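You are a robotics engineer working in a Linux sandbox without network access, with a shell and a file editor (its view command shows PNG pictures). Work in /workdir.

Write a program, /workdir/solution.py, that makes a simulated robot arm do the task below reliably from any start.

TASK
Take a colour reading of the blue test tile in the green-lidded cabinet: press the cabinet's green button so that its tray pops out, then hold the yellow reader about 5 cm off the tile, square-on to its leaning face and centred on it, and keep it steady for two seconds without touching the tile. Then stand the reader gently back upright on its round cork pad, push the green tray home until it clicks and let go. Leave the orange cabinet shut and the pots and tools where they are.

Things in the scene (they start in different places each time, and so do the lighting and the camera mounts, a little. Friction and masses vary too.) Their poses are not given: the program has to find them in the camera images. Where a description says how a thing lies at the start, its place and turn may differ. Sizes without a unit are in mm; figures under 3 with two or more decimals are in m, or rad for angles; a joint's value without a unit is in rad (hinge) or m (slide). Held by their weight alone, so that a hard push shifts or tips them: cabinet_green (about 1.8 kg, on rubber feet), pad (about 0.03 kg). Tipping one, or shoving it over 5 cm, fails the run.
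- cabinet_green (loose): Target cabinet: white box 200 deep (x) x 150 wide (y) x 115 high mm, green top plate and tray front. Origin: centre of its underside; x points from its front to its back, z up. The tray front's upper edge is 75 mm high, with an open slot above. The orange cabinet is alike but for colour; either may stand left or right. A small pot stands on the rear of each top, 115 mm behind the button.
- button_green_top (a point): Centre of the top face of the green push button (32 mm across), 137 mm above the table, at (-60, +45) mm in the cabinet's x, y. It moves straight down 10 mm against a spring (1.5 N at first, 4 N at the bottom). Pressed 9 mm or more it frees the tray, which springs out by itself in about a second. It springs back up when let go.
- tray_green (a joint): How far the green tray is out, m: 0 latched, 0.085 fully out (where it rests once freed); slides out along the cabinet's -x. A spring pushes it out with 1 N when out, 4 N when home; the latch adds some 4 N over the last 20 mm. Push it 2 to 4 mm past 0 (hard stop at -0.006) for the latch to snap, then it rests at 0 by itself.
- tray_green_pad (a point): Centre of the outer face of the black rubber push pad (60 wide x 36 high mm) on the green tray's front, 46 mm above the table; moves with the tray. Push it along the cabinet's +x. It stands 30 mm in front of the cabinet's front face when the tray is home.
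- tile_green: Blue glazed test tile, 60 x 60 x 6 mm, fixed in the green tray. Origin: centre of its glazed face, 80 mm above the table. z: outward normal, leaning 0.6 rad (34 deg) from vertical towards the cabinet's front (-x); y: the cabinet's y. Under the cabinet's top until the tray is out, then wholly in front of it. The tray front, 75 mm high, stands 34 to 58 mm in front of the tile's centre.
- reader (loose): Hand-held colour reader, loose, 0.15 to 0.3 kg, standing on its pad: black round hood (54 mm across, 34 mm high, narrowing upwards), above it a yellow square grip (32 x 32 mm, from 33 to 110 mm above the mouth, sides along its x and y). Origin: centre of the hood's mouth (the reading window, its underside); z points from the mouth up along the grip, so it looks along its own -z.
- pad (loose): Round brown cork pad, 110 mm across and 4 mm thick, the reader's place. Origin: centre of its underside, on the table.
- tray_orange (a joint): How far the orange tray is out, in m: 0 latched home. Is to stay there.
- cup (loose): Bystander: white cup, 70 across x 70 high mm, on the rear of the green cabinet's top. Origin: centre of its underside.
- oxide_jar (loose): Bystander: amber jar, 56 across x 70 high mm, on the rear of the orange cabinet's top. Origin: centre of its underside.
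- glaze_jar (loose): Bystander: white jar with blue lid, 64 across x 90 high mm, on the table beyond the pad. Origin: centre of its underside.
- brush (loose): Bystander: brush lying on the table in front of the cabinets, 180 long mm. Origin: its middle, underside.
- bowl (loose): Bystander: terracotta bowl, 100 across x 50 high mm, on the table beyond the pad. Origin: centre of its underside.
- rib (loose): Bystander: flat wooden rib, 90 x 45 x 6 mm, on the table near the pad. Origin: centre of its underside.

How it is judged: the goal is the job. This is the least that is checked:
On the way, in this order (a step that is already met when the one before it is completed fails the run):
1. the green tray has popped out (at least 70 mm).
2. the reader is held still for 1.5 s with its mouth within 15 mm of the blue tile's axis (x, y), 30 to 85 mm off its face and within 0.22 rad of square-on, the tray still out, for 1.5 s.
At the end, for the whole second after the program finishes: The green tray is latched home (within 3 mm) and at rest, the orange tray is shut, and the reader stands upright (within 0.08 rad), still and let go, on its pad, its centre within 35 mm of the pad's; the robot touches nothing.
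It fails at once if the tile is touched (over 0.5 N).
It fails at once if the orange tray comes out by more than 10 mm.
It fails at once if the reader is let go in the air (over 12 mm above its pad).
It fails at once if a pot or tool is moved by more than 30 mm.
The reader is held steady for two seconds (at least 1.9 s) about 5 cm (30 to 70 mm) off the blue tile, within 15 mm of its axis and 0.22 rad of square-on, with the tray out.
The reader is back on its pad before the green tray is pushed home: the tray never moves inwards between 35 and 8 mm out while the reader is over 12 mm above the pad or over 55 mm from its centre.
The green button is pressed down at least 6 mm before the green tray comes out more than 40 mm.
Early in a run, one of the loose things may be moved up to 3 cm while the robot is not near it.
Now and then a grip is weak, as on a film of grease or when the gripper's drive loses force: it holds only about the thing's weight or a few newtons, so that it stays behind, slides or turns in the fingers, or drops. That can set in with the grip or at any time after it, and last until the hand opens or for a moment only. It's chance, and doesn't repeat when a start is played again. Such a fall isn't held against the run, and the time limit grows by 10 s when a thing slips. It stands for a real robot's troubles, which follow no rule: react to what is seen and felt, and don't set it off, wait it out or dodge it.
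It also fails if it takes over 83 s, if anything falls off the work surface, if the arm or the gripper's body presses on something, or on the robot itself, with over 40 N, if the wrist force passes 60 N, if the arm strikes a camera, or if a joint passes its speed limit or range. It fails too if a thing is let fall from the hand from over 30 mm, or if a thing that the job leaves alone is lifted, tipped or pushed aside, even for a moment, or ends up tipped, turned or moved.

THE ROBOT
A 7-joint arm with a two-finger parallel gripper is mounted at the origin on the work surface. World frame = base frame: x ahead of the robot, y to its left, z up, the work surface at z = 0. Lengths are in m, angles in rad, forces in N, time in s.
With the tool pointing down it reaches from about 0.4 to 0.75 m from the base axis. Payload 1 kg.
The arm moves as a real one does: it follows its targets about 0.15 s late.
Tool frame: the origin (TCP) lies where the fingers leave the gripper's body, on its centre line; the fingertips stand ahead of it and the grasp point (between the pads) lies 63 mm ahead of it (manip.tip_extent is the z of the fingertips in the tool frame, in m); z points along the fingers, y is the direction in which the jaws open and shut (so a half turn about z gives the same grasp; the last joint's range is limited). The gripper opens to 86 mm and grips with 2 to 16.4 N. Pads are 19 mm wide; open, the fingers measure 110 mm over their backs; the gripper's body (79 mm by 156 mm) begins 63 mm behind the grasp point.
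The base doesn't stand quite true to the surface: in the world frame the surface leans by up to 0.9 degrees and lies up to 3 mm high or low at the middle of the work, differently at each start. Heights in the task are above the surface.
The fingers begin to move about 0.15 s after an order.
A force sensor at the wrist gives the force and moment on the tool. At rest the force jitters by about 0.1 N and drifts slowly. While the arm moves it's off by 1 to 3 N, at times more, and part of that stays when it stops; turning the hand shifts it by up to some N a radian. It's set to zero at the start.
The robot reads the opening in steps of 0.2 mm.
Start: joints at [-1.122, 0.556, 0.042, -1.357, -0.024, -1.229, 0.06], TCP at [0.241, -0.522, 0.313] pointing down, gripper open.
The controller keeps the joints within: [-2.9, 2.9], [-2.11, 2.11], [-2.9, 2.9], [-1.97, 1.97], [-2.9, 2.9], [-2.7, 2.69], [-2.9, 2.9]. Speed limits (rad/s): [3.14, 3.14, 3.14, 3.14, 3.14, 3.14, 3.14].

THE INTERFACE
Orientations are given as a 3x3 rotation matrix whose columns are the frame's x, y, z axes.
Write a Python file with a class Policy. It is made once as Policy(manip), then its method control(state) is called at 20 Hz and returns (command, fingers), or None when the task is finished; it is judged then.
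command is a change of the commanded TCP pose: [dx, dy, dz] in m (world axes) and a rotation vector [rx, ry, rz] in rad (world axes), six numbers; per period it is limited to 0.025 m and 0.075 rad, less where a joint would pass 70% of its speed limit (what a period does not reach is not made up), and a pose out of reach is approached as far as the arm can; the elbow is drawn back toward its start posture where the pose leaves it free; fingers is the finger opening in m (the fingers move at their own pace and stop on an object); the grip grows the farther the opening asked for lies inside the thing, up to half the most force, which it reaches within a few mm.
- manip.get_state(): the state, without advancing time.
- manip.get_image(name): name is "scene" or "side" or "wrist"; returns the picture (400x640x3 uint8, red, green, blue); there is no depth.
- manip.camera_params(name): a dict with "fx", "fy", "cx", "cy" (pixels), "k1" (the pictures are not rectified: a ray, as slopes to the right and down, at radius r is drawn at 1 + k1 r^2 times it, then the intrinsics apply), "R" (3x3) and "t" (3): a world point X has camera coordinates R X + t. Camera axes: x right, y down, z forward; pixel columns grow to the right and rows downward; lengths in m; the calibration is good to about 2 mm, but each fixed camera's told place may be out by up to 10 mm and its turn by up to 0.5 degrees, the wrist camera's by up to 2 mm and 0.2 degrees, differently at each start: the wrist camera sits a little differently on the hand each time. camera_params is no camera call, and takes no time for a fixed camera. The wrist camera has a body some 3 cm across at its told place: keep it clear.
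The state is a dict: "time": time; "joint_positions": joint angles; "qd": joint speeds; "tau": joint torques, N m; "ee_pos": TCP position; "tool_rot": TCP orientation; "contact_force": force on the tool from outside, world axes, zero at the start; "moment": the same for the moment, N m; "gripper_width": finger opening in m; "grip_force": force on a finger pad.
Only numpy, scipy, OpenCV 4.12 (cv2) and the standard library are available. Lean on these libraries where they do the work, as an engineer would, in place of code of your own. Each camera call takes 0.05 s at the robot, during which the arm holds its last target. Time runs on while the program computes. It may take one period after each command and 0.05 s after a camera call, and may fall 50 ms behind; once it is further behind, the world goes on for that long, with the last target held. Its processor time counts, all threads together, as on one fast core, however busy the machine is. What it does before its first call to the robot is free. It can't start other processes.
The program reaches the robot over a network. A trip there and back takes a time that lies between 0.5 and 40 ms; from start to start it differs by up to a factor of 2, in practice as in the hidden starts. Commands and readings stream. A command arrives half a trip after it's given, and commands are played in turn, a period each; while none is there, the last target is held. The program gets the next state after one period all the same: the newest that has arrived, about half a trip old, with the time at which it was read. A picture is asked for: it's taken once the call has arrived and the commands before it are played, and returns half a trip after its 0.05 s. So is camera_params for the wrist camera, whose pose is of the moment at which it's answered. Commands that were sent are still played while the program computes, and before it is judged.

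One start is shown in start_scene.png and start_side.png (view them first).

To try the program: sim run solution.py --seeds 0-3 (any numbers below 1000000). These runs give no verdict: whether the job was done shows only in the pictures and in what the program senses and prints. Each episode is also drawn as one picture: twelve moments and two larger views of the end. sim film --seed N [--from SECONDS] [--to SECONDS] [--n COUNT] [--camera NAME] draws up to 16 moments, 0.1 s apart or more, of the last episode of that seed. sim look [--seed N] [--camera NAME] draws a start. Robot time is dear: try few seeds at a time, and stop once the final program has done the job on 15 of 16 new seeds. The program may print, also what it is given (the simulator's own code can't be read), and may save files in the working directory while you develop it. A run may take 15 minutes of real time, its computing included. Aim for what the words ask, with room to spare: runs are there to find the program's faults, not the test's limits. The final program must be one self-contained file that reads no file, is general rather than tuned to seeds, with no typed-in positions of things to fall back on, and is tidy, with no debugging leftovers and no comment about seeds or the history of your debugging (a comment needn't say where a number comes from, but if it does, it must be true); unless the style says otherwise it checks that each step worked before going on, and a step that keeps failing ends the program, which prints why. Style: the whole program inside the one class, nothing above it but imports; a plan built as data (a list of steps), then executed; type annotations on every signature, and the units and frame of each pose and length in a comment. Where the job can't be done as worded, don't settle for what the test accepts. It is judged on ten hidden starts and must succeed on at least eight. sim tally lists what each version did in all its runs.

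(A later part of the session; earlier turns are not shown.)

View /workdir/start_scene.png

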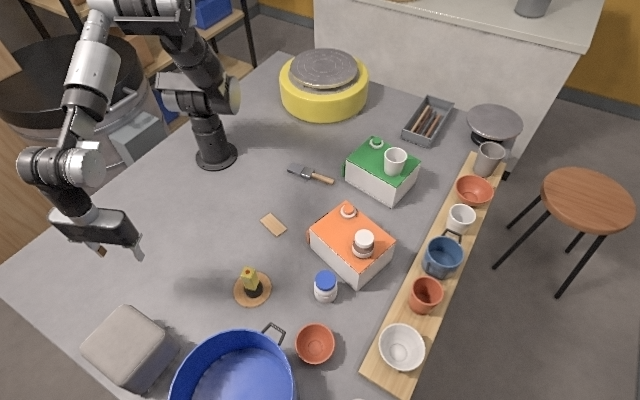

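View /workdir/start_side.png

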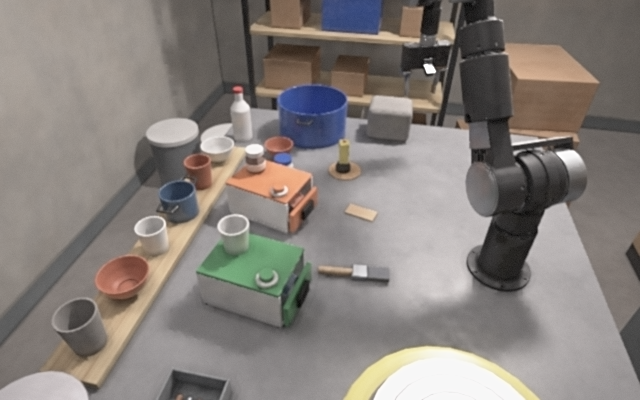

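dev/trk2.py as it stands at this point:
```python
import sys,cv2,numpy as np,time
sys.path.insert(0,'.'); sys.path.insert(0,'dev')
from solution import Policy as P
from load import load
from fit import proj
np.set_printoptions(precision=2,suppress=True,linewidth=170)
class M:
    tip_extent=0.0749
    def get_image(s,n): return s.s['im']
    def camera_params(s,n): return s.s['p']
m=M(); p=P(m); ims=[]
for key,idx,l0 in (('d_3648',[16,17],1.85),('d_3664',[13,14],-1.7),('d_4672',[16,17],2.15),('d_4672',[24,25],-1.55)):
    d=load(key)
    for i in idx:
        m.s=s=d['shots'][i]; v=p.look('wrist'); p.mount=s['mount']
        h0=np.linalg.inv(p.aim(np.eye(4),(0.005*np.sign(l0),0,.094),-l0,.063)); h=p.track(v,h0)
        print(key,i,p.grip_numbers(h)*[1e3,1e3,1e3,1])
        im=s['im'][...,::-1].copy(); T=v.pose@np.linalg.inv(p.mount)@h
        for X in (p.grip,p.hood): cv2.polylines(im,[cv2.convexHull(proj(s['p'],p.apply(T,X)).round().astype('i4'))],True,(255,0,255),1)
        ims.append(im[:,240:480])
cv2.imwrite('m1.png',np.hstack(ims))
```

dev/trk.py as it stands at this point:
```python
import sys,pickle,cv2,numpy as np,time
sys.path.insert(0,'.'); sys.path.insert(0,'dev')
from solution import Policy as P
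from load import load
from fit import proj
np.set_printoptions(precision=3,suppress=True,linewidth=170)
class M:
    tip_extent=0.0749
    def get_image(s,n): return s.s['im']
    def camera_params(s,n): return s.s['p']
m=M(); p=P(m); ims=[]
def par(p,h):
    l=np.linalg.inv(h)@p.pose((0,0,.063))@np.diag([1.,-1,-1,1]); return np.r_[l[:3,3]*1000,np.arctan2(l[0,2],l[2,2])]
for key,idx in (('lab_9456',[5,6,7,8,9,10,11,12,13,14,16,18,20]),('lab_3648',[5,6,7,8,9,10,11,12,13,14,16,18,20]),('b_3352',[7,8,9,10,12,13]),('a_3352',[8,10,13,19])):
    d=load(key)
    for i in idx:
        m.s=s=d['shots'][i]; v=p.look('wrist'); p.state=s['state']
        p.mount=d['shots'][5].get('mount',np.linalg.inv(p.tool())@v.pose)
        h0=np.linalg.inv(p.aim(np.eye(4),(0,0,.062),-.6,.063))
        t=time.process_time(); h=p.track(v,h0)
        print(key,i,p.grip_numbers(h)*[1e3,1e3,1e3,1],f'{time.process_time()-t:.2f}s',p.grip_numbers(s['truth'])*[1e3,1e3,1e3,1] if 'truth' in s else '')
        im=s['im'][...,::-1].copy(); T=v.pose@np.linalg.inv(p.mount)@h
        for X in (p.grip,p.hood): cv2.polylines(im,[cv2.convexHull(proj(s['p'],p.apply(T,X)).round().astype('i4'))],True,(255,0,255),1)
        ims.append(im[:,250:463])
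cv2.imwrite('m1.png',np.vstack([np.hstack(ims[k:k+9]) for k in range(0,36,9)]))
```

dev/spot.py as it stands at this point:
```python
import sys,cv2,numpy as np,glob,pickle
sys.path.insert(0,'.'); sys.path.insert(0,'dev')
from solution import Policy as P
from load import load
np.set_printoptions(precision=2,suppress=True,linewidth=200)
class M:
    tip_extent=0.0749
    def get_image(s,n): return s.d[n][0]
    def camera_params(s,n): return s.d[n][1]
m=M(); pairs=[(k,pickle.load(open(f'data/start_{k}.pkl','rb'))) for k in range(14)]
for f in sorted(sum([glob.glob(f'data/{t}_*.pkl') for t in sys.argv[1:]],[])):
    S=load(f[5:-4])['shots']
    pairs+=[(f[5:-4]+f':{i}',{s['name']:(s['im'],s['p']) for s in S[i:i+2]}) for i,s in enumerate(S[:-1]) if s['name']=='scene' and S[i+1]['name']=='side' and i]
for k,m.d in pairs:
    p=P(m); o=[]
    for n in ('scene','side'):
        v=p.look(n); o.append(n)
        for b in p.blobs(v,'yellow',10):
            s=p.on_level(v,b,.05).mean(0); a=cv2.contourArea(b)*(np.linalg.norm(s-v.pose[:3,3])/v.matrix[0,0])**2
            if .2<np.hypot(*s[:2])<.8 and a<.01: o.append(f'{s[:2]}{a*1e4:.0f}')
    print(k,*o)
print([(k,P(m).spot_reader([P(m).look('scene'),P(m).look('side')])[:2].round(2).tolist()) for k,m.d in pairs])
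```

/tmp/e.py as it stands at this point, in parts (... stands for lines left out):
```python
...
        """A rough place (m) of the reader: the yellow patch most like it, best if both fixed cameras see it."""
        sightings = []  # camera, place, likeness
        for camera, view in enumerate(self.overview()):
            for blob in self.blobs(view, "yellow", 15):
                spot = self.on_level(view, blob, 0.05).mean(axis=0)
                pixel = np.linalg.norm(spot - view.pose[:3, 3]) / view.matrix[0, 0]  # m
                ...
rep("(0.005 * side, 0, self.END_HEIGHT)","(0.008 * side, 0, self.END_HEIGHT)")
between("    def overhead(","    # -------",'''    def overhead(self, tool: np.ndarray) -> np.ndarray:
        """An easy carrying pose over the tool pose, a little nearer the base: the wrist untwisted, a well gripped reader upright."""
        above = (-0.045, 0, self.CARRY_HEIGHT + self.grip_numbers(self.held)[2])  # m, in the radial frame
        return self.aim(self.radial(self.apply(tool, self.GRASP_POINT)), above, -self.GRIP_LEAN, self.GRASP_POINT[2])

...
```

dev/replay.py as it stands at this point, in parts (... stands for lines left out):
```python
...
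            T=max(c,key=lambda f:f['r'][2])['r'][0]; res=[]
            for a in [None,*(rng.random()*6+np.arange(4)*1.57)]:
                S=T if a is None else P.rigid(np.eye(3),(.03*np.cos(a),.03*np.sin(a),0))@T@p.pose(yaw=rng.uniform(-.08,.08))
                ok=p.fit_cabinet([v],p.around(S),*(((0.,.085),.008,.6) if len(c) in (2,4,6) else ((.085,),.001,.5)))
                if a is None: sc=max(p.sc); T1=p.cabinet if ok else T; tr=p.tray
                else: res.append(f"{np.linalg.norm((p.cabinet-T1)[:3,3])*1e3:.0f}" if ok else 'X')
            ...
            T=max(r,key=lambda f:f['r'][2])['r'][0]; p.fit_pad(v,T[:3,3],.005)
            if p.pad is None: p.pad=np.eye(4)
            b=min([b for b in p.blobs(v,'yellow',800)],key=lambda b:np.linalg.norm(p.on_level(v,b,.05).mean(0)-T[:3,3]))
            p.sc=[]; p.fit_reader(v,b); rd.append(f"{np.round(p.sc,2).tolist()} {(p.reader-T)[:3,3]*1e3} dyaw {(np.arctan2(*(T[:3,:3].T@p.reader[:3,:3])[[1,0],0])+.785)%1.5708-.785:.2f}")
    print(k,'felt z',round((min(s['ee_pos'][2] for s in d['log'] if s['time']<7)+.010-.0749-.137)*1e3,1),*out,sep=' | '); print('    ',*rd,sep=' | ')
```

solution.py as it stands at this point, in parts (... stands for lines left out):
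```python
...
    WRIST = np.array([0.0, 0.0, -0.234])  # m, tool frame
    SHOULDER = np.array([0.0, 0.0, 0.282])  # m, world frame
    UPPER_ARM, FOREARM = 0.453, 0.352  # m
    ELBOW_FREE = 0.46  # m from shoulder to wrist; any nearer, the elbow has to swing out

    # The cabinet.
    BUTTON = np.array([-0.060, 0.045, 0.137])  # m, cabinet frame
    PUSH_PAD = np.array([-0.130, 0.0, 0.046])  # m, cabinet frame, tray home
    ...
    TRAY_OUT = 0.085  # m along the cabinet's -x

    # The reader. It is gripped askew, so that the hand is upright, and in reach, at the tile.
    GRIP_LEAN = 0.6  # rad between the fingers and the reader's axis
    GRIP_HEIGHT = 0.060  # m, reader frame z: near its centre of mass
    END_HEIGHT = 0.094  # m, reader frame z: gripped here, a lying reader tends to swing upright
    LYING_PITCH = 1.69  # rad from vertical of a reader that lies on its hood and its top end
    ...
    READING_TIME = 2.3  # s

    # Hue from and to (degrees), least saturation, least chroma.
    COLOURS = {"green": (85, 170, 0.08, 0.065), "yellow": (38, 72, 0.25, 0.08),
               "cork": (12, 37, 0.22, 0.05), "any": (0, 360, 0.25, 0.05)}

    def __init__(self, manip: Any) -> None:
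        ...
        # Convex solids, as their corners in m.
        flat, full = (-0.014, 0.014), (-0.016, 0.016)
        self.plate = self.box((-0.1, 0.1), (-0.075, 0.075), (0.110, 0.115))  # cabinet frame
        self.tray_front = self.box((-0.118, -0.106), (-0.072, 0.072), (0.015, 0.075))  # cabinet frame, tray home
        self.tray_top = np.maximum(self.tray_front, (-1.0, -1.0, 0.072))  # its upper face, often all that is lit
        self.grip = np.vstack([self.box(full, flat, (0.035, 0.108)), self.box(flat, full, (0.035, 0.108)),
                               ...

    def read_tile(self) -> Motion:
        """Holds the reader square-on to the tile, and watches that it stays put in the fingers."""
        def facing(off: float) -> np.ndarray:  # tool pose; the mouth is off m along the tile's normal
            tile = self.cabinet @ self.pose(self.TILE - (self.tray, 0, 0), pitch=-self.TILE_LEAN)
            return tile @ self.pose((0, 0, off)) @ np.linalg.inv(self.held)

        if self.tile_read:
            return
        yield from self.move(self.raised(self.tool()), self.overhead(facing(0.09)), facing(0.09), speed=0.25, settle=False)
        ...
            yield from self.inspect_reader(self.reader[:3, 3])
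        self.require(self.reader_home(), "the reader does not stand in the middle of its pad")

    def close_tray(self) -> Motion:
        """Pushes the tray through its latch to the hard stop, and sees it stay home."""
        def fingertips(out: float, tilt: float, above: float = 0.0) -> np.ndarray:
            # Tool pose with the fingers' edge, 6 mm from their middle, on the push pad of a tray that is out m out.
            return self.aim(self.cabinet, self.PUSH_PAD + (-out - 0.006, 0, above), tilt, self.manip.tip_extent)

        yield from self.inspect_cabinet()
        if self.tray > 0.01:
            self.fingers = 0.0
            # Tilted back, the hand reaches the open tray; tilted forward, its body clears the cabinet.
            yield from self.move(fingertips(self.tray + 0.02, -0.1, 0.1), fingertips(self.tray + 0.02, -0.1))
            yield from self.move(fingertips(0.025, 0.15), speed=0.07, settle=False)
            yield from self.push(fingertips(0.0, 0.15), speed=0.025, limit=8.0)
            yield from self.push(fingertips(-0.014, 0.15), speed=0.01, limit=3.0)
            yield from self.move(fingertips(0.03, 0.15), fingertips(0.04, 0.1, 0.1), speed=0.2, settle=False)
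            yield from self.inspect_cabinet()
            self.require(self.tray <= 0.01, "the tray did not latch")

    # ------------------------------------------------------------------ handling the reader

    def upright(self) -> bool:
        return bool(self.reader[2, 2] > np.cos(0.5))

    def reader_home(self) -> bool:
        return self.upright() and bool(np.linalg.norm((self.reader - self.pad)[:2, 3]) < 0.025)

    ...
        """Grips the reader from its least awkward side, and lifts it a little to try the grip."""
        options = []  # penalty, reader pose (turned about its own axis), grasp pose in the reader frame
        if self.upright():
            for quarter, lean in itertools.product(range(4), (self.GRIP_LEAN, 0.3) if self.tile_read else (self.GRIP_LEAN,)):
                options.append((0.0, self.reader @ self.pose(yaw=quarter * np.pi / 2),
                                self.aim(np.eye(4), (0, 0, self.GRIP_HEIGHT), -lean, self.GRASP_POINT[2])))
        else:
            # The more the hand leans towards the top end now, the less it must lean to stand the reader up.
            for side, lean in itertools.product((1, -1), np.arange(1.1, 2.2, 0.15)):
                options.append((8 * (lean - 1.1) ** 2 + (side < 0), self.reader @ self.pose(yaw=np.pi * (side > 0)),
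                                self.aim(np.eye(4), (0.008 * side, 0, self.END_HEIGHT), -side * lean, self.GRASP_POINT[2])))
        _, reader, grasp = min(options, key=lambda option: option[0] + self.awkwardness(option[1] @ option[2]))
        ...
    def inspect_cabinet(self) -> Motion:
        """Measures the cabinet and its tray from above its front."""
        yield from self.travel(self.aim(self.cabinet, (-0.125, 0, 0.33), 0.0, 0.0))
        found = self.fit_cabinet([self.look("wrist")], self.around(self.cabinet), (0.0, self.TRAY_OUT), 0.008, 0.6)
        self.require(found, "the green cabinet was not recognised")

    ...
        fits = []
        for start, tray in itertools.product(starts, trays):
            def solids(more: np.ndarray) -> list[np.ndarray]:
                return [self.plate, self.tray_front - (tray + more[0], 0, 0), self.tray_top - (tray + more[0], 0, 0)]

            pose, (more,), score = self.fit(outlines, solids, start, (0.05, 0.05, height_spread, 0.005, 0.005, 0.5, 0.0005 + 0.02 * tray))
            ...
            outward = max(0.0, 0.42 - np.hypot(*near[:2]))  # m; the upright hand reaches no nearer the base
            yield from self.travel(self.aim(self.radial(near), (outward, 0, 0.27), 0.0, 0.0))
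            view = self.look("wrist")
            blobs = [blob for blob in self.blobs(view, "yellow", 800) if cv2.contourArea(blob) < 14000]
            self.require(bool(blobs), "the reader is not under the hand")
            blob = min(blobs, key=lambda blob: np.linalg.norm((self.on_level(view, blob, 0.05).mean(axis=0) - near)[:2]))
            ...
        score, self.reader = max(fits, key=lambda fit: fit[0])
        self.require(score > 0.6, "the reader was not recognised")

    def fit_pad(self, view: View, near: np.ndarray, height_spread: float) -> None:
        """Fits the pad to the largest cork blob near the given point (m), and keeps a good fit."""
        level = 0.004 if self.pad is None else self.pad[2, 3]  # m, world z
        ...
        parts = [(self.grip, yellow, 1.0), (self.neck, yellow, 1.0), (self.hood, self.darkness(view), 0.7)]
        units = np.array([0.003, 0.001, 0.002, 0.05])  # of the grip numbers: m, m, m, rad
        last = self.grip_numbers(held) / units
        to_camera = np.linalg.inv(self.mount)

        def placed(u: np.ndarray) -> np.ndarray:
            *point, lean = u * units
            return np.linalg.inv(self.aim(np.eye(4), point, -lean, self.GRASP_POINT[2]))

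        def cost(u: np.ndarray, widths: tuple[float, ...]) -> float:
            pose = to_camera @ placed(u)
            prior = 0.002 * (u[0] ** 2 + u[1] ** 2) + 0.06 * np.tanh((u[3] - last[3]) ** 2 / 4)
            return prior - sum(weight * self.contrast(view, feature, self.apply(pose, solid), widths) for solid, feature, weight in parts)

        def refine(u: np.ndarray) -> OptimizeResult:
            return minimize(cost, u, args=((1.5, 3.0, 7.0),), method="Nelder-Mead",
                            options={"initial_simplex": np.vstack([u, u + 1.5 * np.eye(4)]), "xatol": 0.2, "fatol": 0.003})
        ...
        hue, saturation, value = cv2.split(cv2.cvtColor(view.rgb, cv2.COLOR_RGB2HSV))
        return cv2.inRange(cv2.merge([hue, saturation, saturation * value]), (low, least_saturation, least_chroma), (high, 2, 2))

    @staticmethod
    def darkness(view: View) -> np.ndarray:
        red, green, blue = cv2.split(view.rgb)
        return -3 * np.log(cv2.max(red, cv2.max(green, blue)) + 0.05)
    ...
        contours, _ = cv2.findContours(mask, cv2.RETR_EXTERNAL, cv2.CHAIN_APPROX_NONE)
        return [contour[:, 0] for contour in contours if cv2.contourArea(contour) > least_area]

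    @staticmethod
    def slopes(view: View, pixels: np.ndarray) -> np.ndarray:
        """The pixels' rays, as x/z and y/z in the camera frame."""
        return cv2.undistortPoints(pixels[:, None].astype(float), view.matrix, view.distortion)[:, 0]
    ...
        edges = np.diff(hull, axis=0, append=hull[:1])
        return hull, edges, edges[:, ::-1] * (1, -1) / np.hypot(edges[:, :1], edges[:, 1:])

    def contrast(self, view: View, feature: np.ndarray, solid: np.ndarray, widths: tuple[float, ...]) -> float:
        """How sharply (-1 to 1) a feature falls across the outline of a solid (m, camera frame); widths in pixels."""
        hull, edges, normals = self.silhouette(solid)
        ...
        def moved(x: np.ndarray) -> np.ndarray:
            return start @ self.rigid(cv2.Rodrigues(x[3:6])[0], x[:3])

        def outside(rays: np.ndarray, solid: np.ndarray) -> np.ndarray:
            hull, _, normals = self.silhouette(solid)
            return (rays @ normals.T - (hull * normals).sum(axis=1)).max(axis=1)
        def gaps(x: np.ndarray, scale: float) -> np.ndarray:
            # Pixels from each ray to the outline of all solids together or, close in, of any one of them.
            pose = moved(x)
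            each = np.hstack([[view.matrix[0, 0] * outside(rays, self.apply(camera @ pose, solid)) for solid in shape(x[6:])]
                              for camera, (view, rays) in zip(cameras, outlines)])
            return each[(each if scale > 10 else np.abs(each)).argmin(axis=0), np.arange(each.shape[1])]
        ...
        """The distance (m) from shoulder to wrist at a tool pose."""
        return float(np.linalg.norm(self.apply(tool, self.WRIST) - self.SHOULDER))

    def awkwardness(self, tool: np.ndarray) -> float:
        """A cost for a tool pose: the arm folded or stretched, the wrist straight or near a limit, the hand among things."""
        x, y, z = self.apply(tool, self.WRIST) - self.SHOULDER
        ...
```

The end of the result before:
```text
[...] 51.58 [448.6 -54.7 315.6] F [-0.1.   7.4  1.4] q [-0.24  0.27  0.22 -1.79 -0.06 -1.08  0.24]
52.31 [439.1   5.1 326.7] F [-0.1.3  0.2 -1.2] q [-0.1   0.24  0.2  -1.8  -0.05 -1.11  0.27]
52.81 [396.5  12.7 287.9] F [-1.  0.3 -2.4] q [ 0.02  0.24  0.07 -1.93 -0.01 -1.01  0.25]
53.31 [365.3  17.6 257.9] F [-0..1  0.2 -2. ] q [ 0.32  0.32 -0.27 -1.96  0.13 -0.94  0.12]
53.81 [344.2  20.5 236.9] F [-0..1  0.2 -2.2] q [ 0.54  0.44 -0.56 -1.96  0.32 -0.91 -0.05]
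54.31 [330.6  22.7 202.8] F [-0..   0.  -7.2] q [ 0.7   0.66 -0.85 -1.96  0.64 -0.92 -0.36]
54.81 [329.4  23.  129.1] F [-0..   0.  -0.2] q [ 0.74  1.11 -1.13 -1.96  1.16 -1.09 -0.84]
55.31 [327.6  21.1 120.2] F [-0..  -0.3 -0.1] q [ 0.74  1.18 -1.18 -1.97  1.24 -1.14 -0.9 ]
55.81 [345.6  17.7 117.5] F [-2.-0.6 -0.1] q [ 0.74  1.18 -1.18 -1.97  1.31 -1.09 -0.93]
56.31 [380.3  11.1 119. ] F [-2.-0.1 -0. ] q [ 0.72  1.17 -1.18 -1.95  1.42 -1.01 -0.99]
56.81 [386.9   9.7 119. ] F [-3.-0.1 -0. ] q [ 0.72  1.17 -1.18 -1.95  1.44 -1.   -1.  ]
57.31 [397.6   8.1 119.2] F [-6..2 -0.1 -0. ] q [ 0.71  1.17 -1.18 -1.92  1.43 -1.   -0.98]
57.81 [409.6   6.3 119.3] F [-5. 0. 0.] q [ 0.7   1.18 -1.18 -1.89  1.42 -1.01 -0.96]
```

```bash
cd /workdir; cat > /tmp/e.py <<'E'
exec(open('dev/ed.py').read())
between("    def close_tray","    # ------------------------------------------------------------------ handling",'''    def close_tray(self) -> Motion:
        """Pushes the tray through its latch to the hard stop, and sees it stay home."""
        def fingertips(out: float, above: float, tilts: tuple[float, float]) -> np.ndarray:
            # Tool pose with the fingers' edge, 6 mm from their middle, on the push pad of a tray that is out m out,
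            # above m over the pad's centre. Tilted forward (rad) the hand clears the cabinet; tilted back it reaches nearer.
            return self.first_in_reach([self.aim(self.cabinet, self.PUSH_PAD + (-out - 0.006, 0, above), tilt, self.manip.tip_extent)
                                        for tilt in np.linspace(*tilts, 8)])

        yield from self.inspect_cabinet()
        if self.tray > 0.01:
            self.fingers = 0.0
            start, far, close = self.tray + 0.018, (0.0, -0.35), (0.15, 0.03)
            before = fingertips(start, 0.009, far)
            yield from self.move(self.pose((0, 0, 0.1)) @ before, before)
            yield from self.move(fingertips(0.035, 0.009, close), speed=0.07, settle=False)
            # The latch takes about as much force as slides the cabinet, so the fingers also drag it down onto its feet.
            yield from self.push(fingertips(0.0, 0.0, close), speed=0.03, limit=9.0)
            yield from self.push(fingertips(-0.012, -0.002, close), speed=0.01, limit=3.0)
            clear = self.pose(self.cabinet[:3, 0] * -0.022) @ self.tool()
            yield from self.move(clear, self.pose((0, 0, 0.1)) @ clear, speed=0.15, settle=False)
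            yield from self.inspect_cabinet()
            self.require(self.tray <= 0.01, "the tray did not latch")

''')
rep('''    def awkwardness(''','''    def first_in_reach(self, tools: list[np.ndarray]) -> np.ndarray:
        """The first of the tool poses that needs little elbow swing, or else the last."""
        return next((tool for tool in tools if self.reach(tool) > self.ELBOW_EASY), tools[-1])

    def awkwardness(''')
rep("    ELBOW_FREE = 0.46  # m from shoulder to wrist; any nearer, the elbow has to swing out\n",
"""    ELBOW_FREE = 0.46  # m from shoulder to wrist; any nearer, the elbow has to swing out
    ELBOW_EASY = 0.42  # m from shoulder to wrist at which that swing is still small
""")
rep("    GRIP_LEAN = 0.6  # rad between the fingers and the reader's axis\n","    GRIP_LEANS = (0.6, 0.7, 0.8)  # rad between the fingers and the reader's axis; more for a cabinet near the base\n")
between('''        def facing(off''','''        if self.tile_read:''','''        def facing(off: float) -> np.ndarray:  # tool pose; the mouth is off m along the tile's normal
            return self.tile() @ self.pose((0, 0, off)) @ np.linalg.inv(self.held)

''')
rep("    def upright(self)",'''    def tile(self) -> np.ndarray:
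        return self.cabinet @ self.pose(self.TILE - (self.tray, 0, 0), pitch=-self.TILE_LEAN)

    def upright(self)''')
between("            for quarter, lean in","        else:\n            # The more",'''            facing = self.tile() @ self.pose((0, 0, self.STAND_OFF))
            reading = self.first_in_reach([self.aim(facing, (0, 0, self.GRIP_HEIGHT), -lean, self.GRASP_POINT[2]) for lean in self.GRIP_LEANS])
            options = [(0.0, self.reader @ self.pose(yaw=k * np.pi / 2), np.linalg.inv(facing) @ reading) for k in range(4)]
''')
rep("8 * (lean - 1.1) ** 2 + (side < 0)","8 * (lean - 1.1) ** 2 + 2.5 * (side < 0)")
between("        above = (-0.045","\n    # -----",'''        _, _, height, lean = self.grip_numbers(self.held)
        return self.aim(self.radial(self.apply(tool, self.GRASP_POINT)), (-0.045, 0, self.CARRY_HEIGHT + height),
                        -np.clip(lean, min(self.GRIP_LEANS), max(self.GRIP_LEANS)), self.GRASP_POINT[2])
''')
rep("        self.tray_front = ","        self.button = self.ring(0.016, 0.0) + self.BUTTON  # cabinet frame\n        self.collar = np.vstack([self.ring(0.023, -0.022), self.ring(0.023, -0.012)]) + self.BUTTON  # cabinet frame\n        self.tray_front = ")
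rep("return [self.plate, self.tray_front - (tray + more[0], 0, 0), self.tray_top - (tray + more[0], 0, 0)]",
    "return [self.plate, self.button, self.collar, *(part - (tray + more[0], 0, 0) for part in (self.tray_front, self.tray_top))]")
rep("(0.0, self.TRAY_OUT), 0.008, 0.6)","(0.0, self.TRAY_OUT), 0.008, 0.5)")
rep('''"yellow": (38, 72, 0.25, 0.08),
               "cork"''','''"yellow": (38, 72, 0.25, 0.08), "warm yellow": (33, 72, 0.25, 0.08),
               "cork"''')
rep('''self.blobs(view, "yellow", 15)''','''self.yellow_blobs(view, 15)''')
rep('''    def slopes(''','''    def XXslopes(''')
rep('''    @staticmethod
    def XXslopes(''','''    def yellow_blobs(self, view: View, least_area: float) -> list[np.ndarray]:
        """Yellow patches at two hue limits, as the light decides which of them parts the reader from the cork."""
        return self.blobs(view, "yellow", least_area) + self.blobs(view, "warm yellow", least_area)

    @staticmethod
    def slopes(''')
between('''            blobs = [blob for blob in self.blobs(view, "yellow", 800)''','''    def fit_pad(''','''            blobs = [blob for blob in self.blobs(view, "yellow", 800) or self.yellow_blobs(view, 800) if cv2.contourArea(blob) < 14000]
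PLACEHOLDER
''')
between('''            blobs = [blob for blob in self.blobs(view, "yellow", 800)''','''    def fit_pad(''','''            seen = [(blob, self.on_level(view, blob, 0.05).mean(axis=0)) for blob in self.yellow_blobs(view, 800)
                    if cv2.minEnclosingCircle(blob)[1] < 75]
            self.require(bool(seen), "the reader is not under the hand")
            aimed, near = near, min((spot for _, spot in seen), key=lambda spot: np.linalg.norm((spot - near)[:2]))
            if np.linalg.norm((near - aimed)[:2]) < 0.06:
                break
        if self.pad is None or np.linalg.norm((near - self.pad[:3, 3])[:2]) < 0.1:
            self.fit_pad(view, near if self.pad is None else self.pad[:3, 3], 0.005)
        self.require(self.pad is not None, "the pad was not recognised")
        fits = [fit for blob, spot in seen if np.linalg.norm(spot - near) < 0.04 for fit in self.fit_reader(view, blob)]
        score, reader = max(fits, key=lambda fit: fit[0])
        self.require(score > 0.6, "the reader was not recognised")
        self.reader = reader

    def fit_reader(self, view: View, blob: np.ndarray) -> Iterator[tuple[float, np.ndarray]]:
        """Fits standing and lying readers to a yellow blob; gives each one's score and pose."""
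        level = self.pad[2, 3]  # m, world z
        x, y, _ = self.on_level(view, blob, level + 0.075).mean(axis=0)
        starts = [(self.pose((x, y, level), yaw), (0.05, 0.05, 0.002, 0.01, 0.01, 1.0)) for yaw in (0.0, np.pi / 6, np.pi / 3)]
        along_x, along_y, x, y = cv2.fitLine(self.on_level(view, blob, level + 0.02)[:, :2].astype(np.float32), cv2.DIST_L2, 0, 0, 0).ravel()
        for turn in (0.0, np.pi):
            middle = self.pose((x, y, level + 0.017), np.arctan2(along_y, along_x) + turn, self.LYING_PITCH)
            starts.append((middle @ self.pose((0, 0, -0.07)), (0.005, 0.05, 0.05, 0.5, 0.04, 0.05)))
        outlines, dark = [(view, self.outline(view, [blob]))], self.darkness(view)
        for start, spread in starts:
            pose, _, score = self.fit(outlines, lambda _: [self.grip, self.cap], start, spread)
            yield score + 0.3 * self.contrast(view, dark, self.apply(np.linalg.inv(view.pose) @ pose, self.hood), (4.0, 8.0)), pose

''')
rep('''        to_camera = np.linalg.inv(self.mount)
''','''        to_camera = np.linalg.inv(self.mount)
        # Along the picture's column between the fingers, the grip should cover the yellow and nothing else.
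        middle = self.apply(to_camera, self.GRASP_POINT)
        column = np.c_[np.full(60, middle[0] / middle[2]), np.linspace(-0.47, 0.47, 60)]
        is_yellow = self.sample(view, self.mask(view, "warm yellow"), column[None])[0] / 127.5 - 1
''')
between("            return prior - sum(weight","        def refine",'''            stray = np.mean(is_yellow * np.tanh(self.outside(column, self.apply(pose, self.grip)) * view.matrix[0, 0] / widths[-1]))
            return prior + 1.5 * stray - sum(weight * self.contrast(view, feature, self.apply(pose, solid), widths) for solid, feature, weight in parts)

''')
between("        def outside(rays","        def gaps","")
rep("view.matrix[0, 0] * outside(","view.matrix[0, 0] * self.outside(")
rep("    def contrast(",'''    def outside(self, rays: np.ndarray, solid: np.ndarray) -> np.ndarray:
        """How far, as a slope, each ray passes outside the outline of a solid (m, camera frame)."""
        hull, _, normals = self.silhouette(solid)
        return (rays @ normals.T - (hull * normals).sum(axis=1)).max(axis=1)

    def contrast(''')
save()
t=open('dev/replay.py').read()
i=t.index("            b=min([b"); j=t.index("rd.append(")
t=t[:i]+'''            F=[f for b in p.yellow_blobs(v,800) if cv2.minEnclosingCircle(b)[1]<75 and np.linalg.norm((p.on_level(v,b,.05).mean(0)-p.apply(T,np.array([0,0,.07])))[:2])<.05 for f in p.fit_reader(v,b)]
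            p.sc=[f[0] for f in F]; p.reader=max(F,key=lambda f:f[0])[1]; '''+t[j:]
t=t.replace("len(c) in (2,4,6)","(len(c) in (2,4,6))").replace(".008,.6)",".008,.5)")
open('dev/replay.py','w').write(t)
E
python3 /tmp/e.py; python3 dev/trk2.py; python3 dev/trk.py | cut -c1-60 | paste - - ; python3 dev/spot.py c d e | tail -1; python3 dev/replay.py e | cut -c1-330
```

```text
d_3648 16 [ 2.53 -1.92 97.34  1.02]
d_3648 17 [ 1.34 -1.98 97.58  1.  ]
d_3664 13 [ -3.27  -0.67 100.81  -1.71]
d_3664 14 [ -7.03  -0.4  100.56  -1.69]
d_4672 16 [ 3.4  -0.73 91.24  2.15]
d_4672 17 [  0.61  -0.79 102.35  -0.42]
d_4672 24 [ -2.52  -0.57 101.94  -1.73]
d_4672 25 [ -1.57   0.16 102.55  -1.57]
lab_9456 5 [-1.463 -2.605 69.732  0.605] 0.15s [ 0.   0.  62	lab_9456 6 [ 4.802 -2.456 85.863  0.618] 0.16s [ 5.   0.  75
lab_9456 7 [-3.02  -3.483 98.891  0.566] 0.20s [ 0.    0.   	lab_9456 8 [-4.177 -2.638 87.603  0.216] 0.18s [-4.   0.  80
lab_9456 9 [-1.784 -2.851 90.727 -0.085] 0.15s [-0.    0.   	lab_9456 10 [ -1.212  -2.829 112.522   0.316] 0.17s [  0.   
lab_9456 11 [-3.271 -3.107 91.057  0.926] 0.15s [-0.   0.  8	lab_9456 12 [-3.006 -3.369 89.828  1.132] 0.19s [ 0.    0.  
lab_9456 13 [  1.219  -2.833 106.304   0.596] 0.20s [ 0.   0	lab_9456 14 [  0.541  -2.739 107.733   0.569] 0.17s 
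lab_9456 16 [  1.539  -2.708 110.169   0.505] 0.14s 	lab_9456 18 [  0.056  -2.453 100.97    0.186] 0.17s 
lab_9456 20 [-1.204 -3.111 99.146 -0.163] 0.13s 	lab_3648 5 [ 4.552 -2.095 62.545  0.6  ] 0.13s [ 0.   0.  62
lab_3648 6 [ 8.196 -1.902 75.703  0.598] 0.17s [ 5.   0.  75	lab_3648 7 [  7.626  -1.668 103.879   0.561] 0.21s [ 0.    0
lab_3648 8 [-4.26  -1.929 85.143  0.215] 0.21s [-4.   0.  80	lab_3648 9 [ 1.188 -1.982 64.83   0.073] 0.15s [-0.    0.   
lab_3648 10 [  1.738  -2.389 105.911   0.32 ] 0.18s [  0.   	lab_3648 11 [ 0.036 -2.517 86.693  0.915] 0.13s [-0.   0.  8
lab_3648 12 [-0.046 -2.435 86.855  1.15 ] 0.17s [ 0.    0.  	lab_3648 13 [ 3.255 -2.845 99.987  0.583] 0.13s [ 0.   0.  9
lab_3648 14 [  5.624  -1.368 102.347   0.528] 0.16s 	lab_3648 16 [ 1.255 -1.61  96.068  0.373] 0.16s 
lab_3648 18 [ 1.226 -1.709 95.871  0.029] 0.14s 	lab_3648 20 [ 1.834 -1.65  96.303  0.031] 0.16s 
b_3352 7 [ 3.483 -3.135 64.16   0.594] 0.14s 	b_3352 8 [ 3.764 -3.086 62.056  0.61 ] 0.12s 
b_3352 9 [ 3.776 -2.354 64.942  0.592] 0.15s 	b_3352 10 [ 0.569 -2.417 61.613  0.75 ] 0.13s 
b_3352 12 [ 4.475 -2.659 65.142  0.576] 0.15s 	b_3352 13 [ 2.19  -3.116 62.84   0.593] 0.12s 
a_3352 8 [ 2.187 -0.667 58.358  0.622] 0.13s 	a_3352 10 [ 3.493  0.63  60.174  0.603] 0.13s 
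a_3352 13 [ 3.729 -0.265 60.031  0.599] 0.14s 	a_3352 19 [ 2.855 -0.606 59.606  0.602] 0.14s 
[(0, [0.47, -0.31]), (1, [0.48, -0.29]), (2, [0.5, -0.29]), (3, [0.51, -0.28]), (4, [0.5, -0.3]), (5, [0.39, -0.34]), (6, [0.52, -0.21]), (7, [0.51, -0.36]), (8, [0.43, -0.26]), (9, [0.51, -0.36]), (10, [0.56, -0.32]), (11, [0.39, -0.37]), (12, [0.47, -0.21]), (13, [0.45, -0.19]), ('c_0:4', [0.45, -0.19]), ('c_2656:4', [0.47, -0.21]), ('c_3648:4', [0.51, -0.36]), ('c_3664:4', [0.39, -0.37]), ('c_3776:4', [0.56, -0.32]), ('c_4624:4', [0.51, -0.36]), ('c_4672:4', [0.43, -0.26]), ('c_9456:4', [0.43, -0.41]), ('d_3648:4', [0.51, -0.36]), ('d_3648:7', [0.51, -0.36]), ('d_3648:12', [0.46, -0.02]), ('d_3664:4', [0.39, -0.37]), ('d_3664:9', [0.58, -0.24]), ('d_3664:16', [0.41, -0.36]), ('d_3664:19', [0.41, -0.37]), ('d_3664:22', [0.41, -0.36]), ('d_4624:4', [0.51, -0.35]), ('d_4624:17', [0.58, 0.16]), ('d_4624:20', [0.58, 0.16]), ('d_4624:23', [0.58, 0.16]), ('d_4624:26', [0.58, 0.16]), ('d_4672:4', [0.43, -0.26]), ('d_4672:9', [0.27, 0.06]), ('d_4672:12', [0.27, 0.06]), ('d_4672:20', [0.46, -0.37]), ('e_112:4', [0.36, -0.3]), ('e_112:9', [0.36, -0.29]), ('e_112:14', [0.35, -0.29]), ('e_1744:4', [0.4, -0.22]), ('e_2144:4', [0.4, -0.35]), ('e_2752:4', [0.44, -0.4]), ('e_3264:4', [0.43, -0.41]), ('e_400:4', [0.48, -0.25]), ('e_6320:4', [0.39, -0.45]), ('e_7856:4', [0.5, -0.39]), ('e_8160:4', [0.47, -0.38]), ('e_8688:4', [0.38, -0.29]), ('e_8736:5', [0.37, -0.21]), ('e_9616:4', [0.48, -0.4])]
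e_112 | felt z | 1.2 | 1.00 t0 [-0.1  0.  -0.1] z-2.9 [0 0 0 0] | 0.85 t85 [-0.1  0.  -0. ] z-2.2 [0 0 0 0] | 1.00 t85 [-0.3  0.   0.4] z-1.2 [0 0 0 X] | 0.84 t85 [-0.1 -0.  -0.1] z-2.4 [0 0 0 0] | 1.00 t0 [-0.  0.  0.] z-1.3 [0 0 0 0]
     | [1.13, 1.13, 1.13, 0.51, 0.75, 1.09, 1.09, 1.09, 0.4, 0.6] [ 0.  0. -0.] dyaw -0.00 | [0.89, 0.89, 0.89, 0.4, 0.39, 1.1, 1.1, 1.1, 0.31, 0.28] [ 1.6 -0.7  2.3] dyaw 0.00 | [0.88, 0.88, 0.88, 0.33, 0.3, 1.08, 1.08, 1.08, 0.29, 0.28] [ 2.1 -1.   2.7] dyaw -0.02 | [0.9, 0.91, 0.9, 0.28, 0.65, 1.14, 1.14, 1.14, 0.3, 0.65] [ 1
e_1744 | felt z | -1.3 | 0.93 t-0 [ 0.1 -0.  -0. ] z-4.3 [0 0 0 0] | 0.86 t87 [-0.3 -0.1 -0.1] z-3.0 [0 0 0 0] | 0.79 t85 [-1.9  0.6  0.6] z-1.7 [0 0 0 0] | 0.86 t86 [-0.3 -0.1 -0.2] z-3.1 [0 0 0 0] | 0.85 t86 [-0.3 -0.  -0.2] z-4.9 [0 0 0 0] | 0.85 t86 [-0.2 -0.  -0.1] z-4.1 [0 0 0 0] | 1.00 t-0 [ 0. -0.  0.] z-5.1 [0 0 0 0]
     | [1.0, 1.0, 1.01, 0.33, 0.37, 1.13, 1.13, 1.13, 0.3, 0.37] [ 0.6 -0.1  0.4] dyaw 0.00 | [1.11, 1.11, 1.11, 0.41, 0.72, 1.12, 1.1, 1.12, 0.33, 0.67] [ 0.4 -0.4  1.9] dyaw -0.01
e_2144 | felt z | 3.4 | 1.00 t-0 [0.  0.1 0. ] z0.0 [0 0 0 0] | 0.89 t85 [-0.1  0.1 -0. ] z0.7 [0 0 0 0] | 0.85 t85 [-0.   0.  -0.2] z0.3 [0 0 0 0] | 0.89 t84 [-0.   0.1 -0. ] z0.2 [0 0 0 0] | 1.00 t-0 [ 0. -0. -0.] z-0.1 [0 0 0 0]
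     | [1.13, 1.13, 1.13, 0.5, 0.6, 0.85, 0.8, 0.86, 0.37, 0.36] [0.2 0.7 0.6] dyaw -0.04 | [1.15, 1.15, 1.15, 0.21, 0.43, 1.15, 1.15, 1.15, 0.19, 0.34] [ 0.7 -0.4  2.1] dyaw 0.01
e_2752 | felt z | 3.5 | 1.00 t0 [-0.   0.   0.1] z3.3 [0 0 0 0] | 0.85 t84 [-0. -0. -0.] z3.5 [0 0 0 0] | 0.97 t85 [ 0.5 -0.1  0.1] z3.9 [0 0 0 0] | 0.85 t85 [-0.  0. -0.] z3.0 [0 0 0 0] | 0.83 t84 [-0.1 -0.  -0. ] z2.9 [0 0 0 0] | 0.85 t84 [-0.  0.  0.] z3.6 [0 0 0 0] | 1.00 t-0 [ 0.  0. -0.] z3.4 [0 0 0 0]
     | [1.14, 1.13, 1.14, 0.55, 0.52, 0.65, 1.19, 1.16, 0.51, 0.44] [ 0.1 -0.   0.1] dyaw -0.02 | [1.0, 1.0, 1.0, 0.3, 0.36, 1.18, 1.18, 0.54, 0.22, 0.35] [-0.1  0.6 -1.4] dyaw 0.03
e_3264 | felt z | 5.1 | 1.00 t0 [-0.1  0.  -0.1] z4.8 [0 0 0 0] | 0.84 t86 [-0.1  0.  -0.1] z3.6 [0 0 0 0] | 0.74 t85 [-0.9  0.2 -0.2] z3.3 [0 0 0 0] | 0.83 t85 [-0.1  0.  -0. ] z2.7 [0 0 0 0] | 1.00 t0 [-0.  0. -0.] z2.4 [0 0 0 0]
     | [1.12, 1.1, 1.12, 0.41, 0.54, 1.19, 1.19, 1.19, 0.53, 0.63] [-0.   0.2 -0.2] dyaw 0.02 | [1.04, 1.04, 1.03, 0.28, 0.41, 1.15, 1.15, 1.15, 0.21, 0.41] [-0.  0. -1.] dyaw 0.01
e_400 | felt z | -3.5 | 1.00 t0 [-0.1 -0.  -0.1] z-7.7 [0 0 0 0] | 0.84 t86 [-0.1 -0.  -0. ] z-5.8 [0 0 0 0] | 1.00 t85 [-0.9 -0.1  0.5] z-4.8 [X 0 0 X] | 0.84 t85 [-0.1  0.  -0.1] z-6.2 [0 0 0 0] | 1.00 t0 [-0.1 -0.  -0.1] z-7.5 [0 0 0 0]
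     | [1.17, 1.17, 1.17, 0.24, 0.44, 1.19, 1.19, 1.19, 0.24, 0.41] [ 0.4 -0.1  1.1] dyaw -0.03 | [1.19, 1.19, 1.19, 0.28, 0.65, 1.19, 1.19, 1.19, 0.26, 0.58] [ 0.8 -0.3  1.7] dyaw 0.04
e_6320 | felt z | 2.9 | 1.00 t0 [-0.1 -0.  -0. ] z2.5 [0 0 0 0] | 0.84 t85 [-0. -0. -0.] z2.8 [0 0 0 0] | 0.90 t85 [-0.2  2.  -0.4] z2.2 [0 0 0 0] | 0.85 t84 [-0. -0. -0.] z2.1 [0 0 0 0] | 1.00 t0 [-0. -0. -0.] z2.0 [0 0 0 0]
     | [1.16, 1.17, 1.16, 0.53, 0.67, 1.17, 1.17, 1.17, 0.52, 0.65] [0.3 0.3 0.5] dyaw -0.03 | [1.12, 1.12, 1.12, 0.25, 0.55, 1.18, 1.18, 1.18, 0.27, 0.5] [ 0.3 -0.4  1. ] dyaw -0.02
e_7856 | felt z | -0.9 | 1.00 t0 [-0.1 -0.   0. ] z-1.9 [0 0 0 0] | 0.85 t86 [-0.2 -0.  -0.1] z-2.3 [0 0 0 0] | 0.69 t85 [-1.7  0.  -0.2] z-2.5 [0 0 0 0] | 0.86 t86 [-0.2 -0.  -0.1] z-3.2 [0 0 0 0] | 1.00 t0 [-0. -0. -0.] z-3.7 [0 0 0 0]
     | [1.0, 1.0, 1.0, 0.38, 0.4, 1.11, 1.12, 1.11, 0.3, 0.32] [ 0.4 -0.8  0.6] dyaw 0.03 | [1.04, 1.04, 1.04, 0.44, 0.73, 1.16, 1.16, 1.16, 0.38, 0.66] [ 0.3 -0.4  1.1] dyaw 0.01
e_8160 | felt z | 2.1 | 1.00 t0 [-0.  0. -0.] z3.1 [0 0 0 0] | 0.86 t85 [-0.1 -0.1 -0.1] z2.5 [0 0 0 0] | 0.66 t85 [-0.6  0.4 -0.3] z2.2 [0 1 0 0] | 0.87 t85 [-0.1 -0.  -0.1] z1.8 [0 0 0 0] | 0.88 t85 [-0.1 -0.  -0.1] z1.3 [0 0 0 0] | 0.87 t85 [-0.1 -0.  -0. ] z1.8 [0 0 0 0] | 1.00 t-0 [ 0. -0.  0.] z1.8 [0 0 0 0]
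     | [1.15, 1.15, 1.15, 0.23, 0.39, 1.14, 1.14, 1.14, 0.24, 0.34] [0. 0. 0.] dyaw -0.00 | [1.03, 1.03, 1.03, 0.33, 0.31, 1.16, 1.16, 1.16, 0.24, 0.24] [ 0.7 -0.1  1. ] dyaw -0.02
e_8688 | felt z | -1.6 | 1.00 t0 [-0.1  0.  -0. ] z-1.9 [0 0 0 0] | 0.87 t85 [-0.2 -0.  -0.1] z-1.5 [0 0 0 0] | 0.91 t85 [-0.2  0.  -0.2] z-1.7 [0 0 0 0] | 0.89 t84 [-0.1 -0.1 -0.1] z-1.4 [0 0 0 0] | 1.00 t-0 [-0. -0. -0.] z-1.3 [0 0 0 0]
     | [1.15, 1.15, 1.15, 0.31, 0.32, 1.13, 1.13, 1.13, 0.28, 0.29] [-0.  0. -0.] dyaw 0.00 | [1.14, 1.14, 0.5, 0.23, 0.28, 1.14, 1.14, 0.5, 0.22, 0.27] [ 0.7 -0.4  2.3] dyaw 0.00
e_8736 | felt z | 2.4 | 0.92 t0 [ 0.3 -0.   0.4] z-0.1 [0 0 0 0] | 0.79 t85 [0.2 0.1 1. ] z0.7 [0 0 0 0] | 0.84 t85 [0.1 0.2 0.8] z0.4 [0 0 0 0] | 0.96 t85 [-0.4  0.1  0.2] z0.1 [X 0 0 0] | 0.80 t85 [0.1 0.1 0.8] z1.2 [0 0 0 0] | 0.80 t86 [-0.1 -0.  -0. ] z-0.2 [0 0 0 0] | 0.89 t0 [0.2 0.1 0.7] z1.0 [0 0 0 0] | 0.89 t0 [0.3 0.2 
     | [1.12, 1.12, 1.12, 0.47, 0.43, 1.12, 1.12, 1.12, 0.45, 0.64] [0.5 0.1 2.3] dyaw 0.01 | [1.13, 1.13, 1.13, 0.31, 0.67, 1.12, 1.12, 1.12, 0.26, 0.55] [-0.1  0.  -0.2] dyaw -0.00
e_9616 | felt z | 2.6 | 1.00 t-0 [-0.  0. -0.] z2.0 [0 0 0 0] | 0.87 t84 [-0.1  0.1 -0. ] z1.1 [0 0 0 0] | 0.79 t85 [ 0.1  0.3 -0.6] z-0.0 [0 0 0 0] | 0.87 t84 [-0.1  0.1 -0. ] z-0.0 [0 0 0 0] | 1.00 t0 [-0.  0.  0.] z-0.0 [0 0 0 0]
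     | [1.16, 1.16, 1.16, 0.54, 0.53, 1.16, 1.16, 1.16, 0.49, 0.45] [ 0.2 -0.1  1.9] dyaw 0.04 | [1.18, 1.18, 1.18, 0.21, 0.35, 1.15, 1.15, 1.16, 0.19, 0.3] [ 0.2 -0.1  0.8] dyaw -0.00
```

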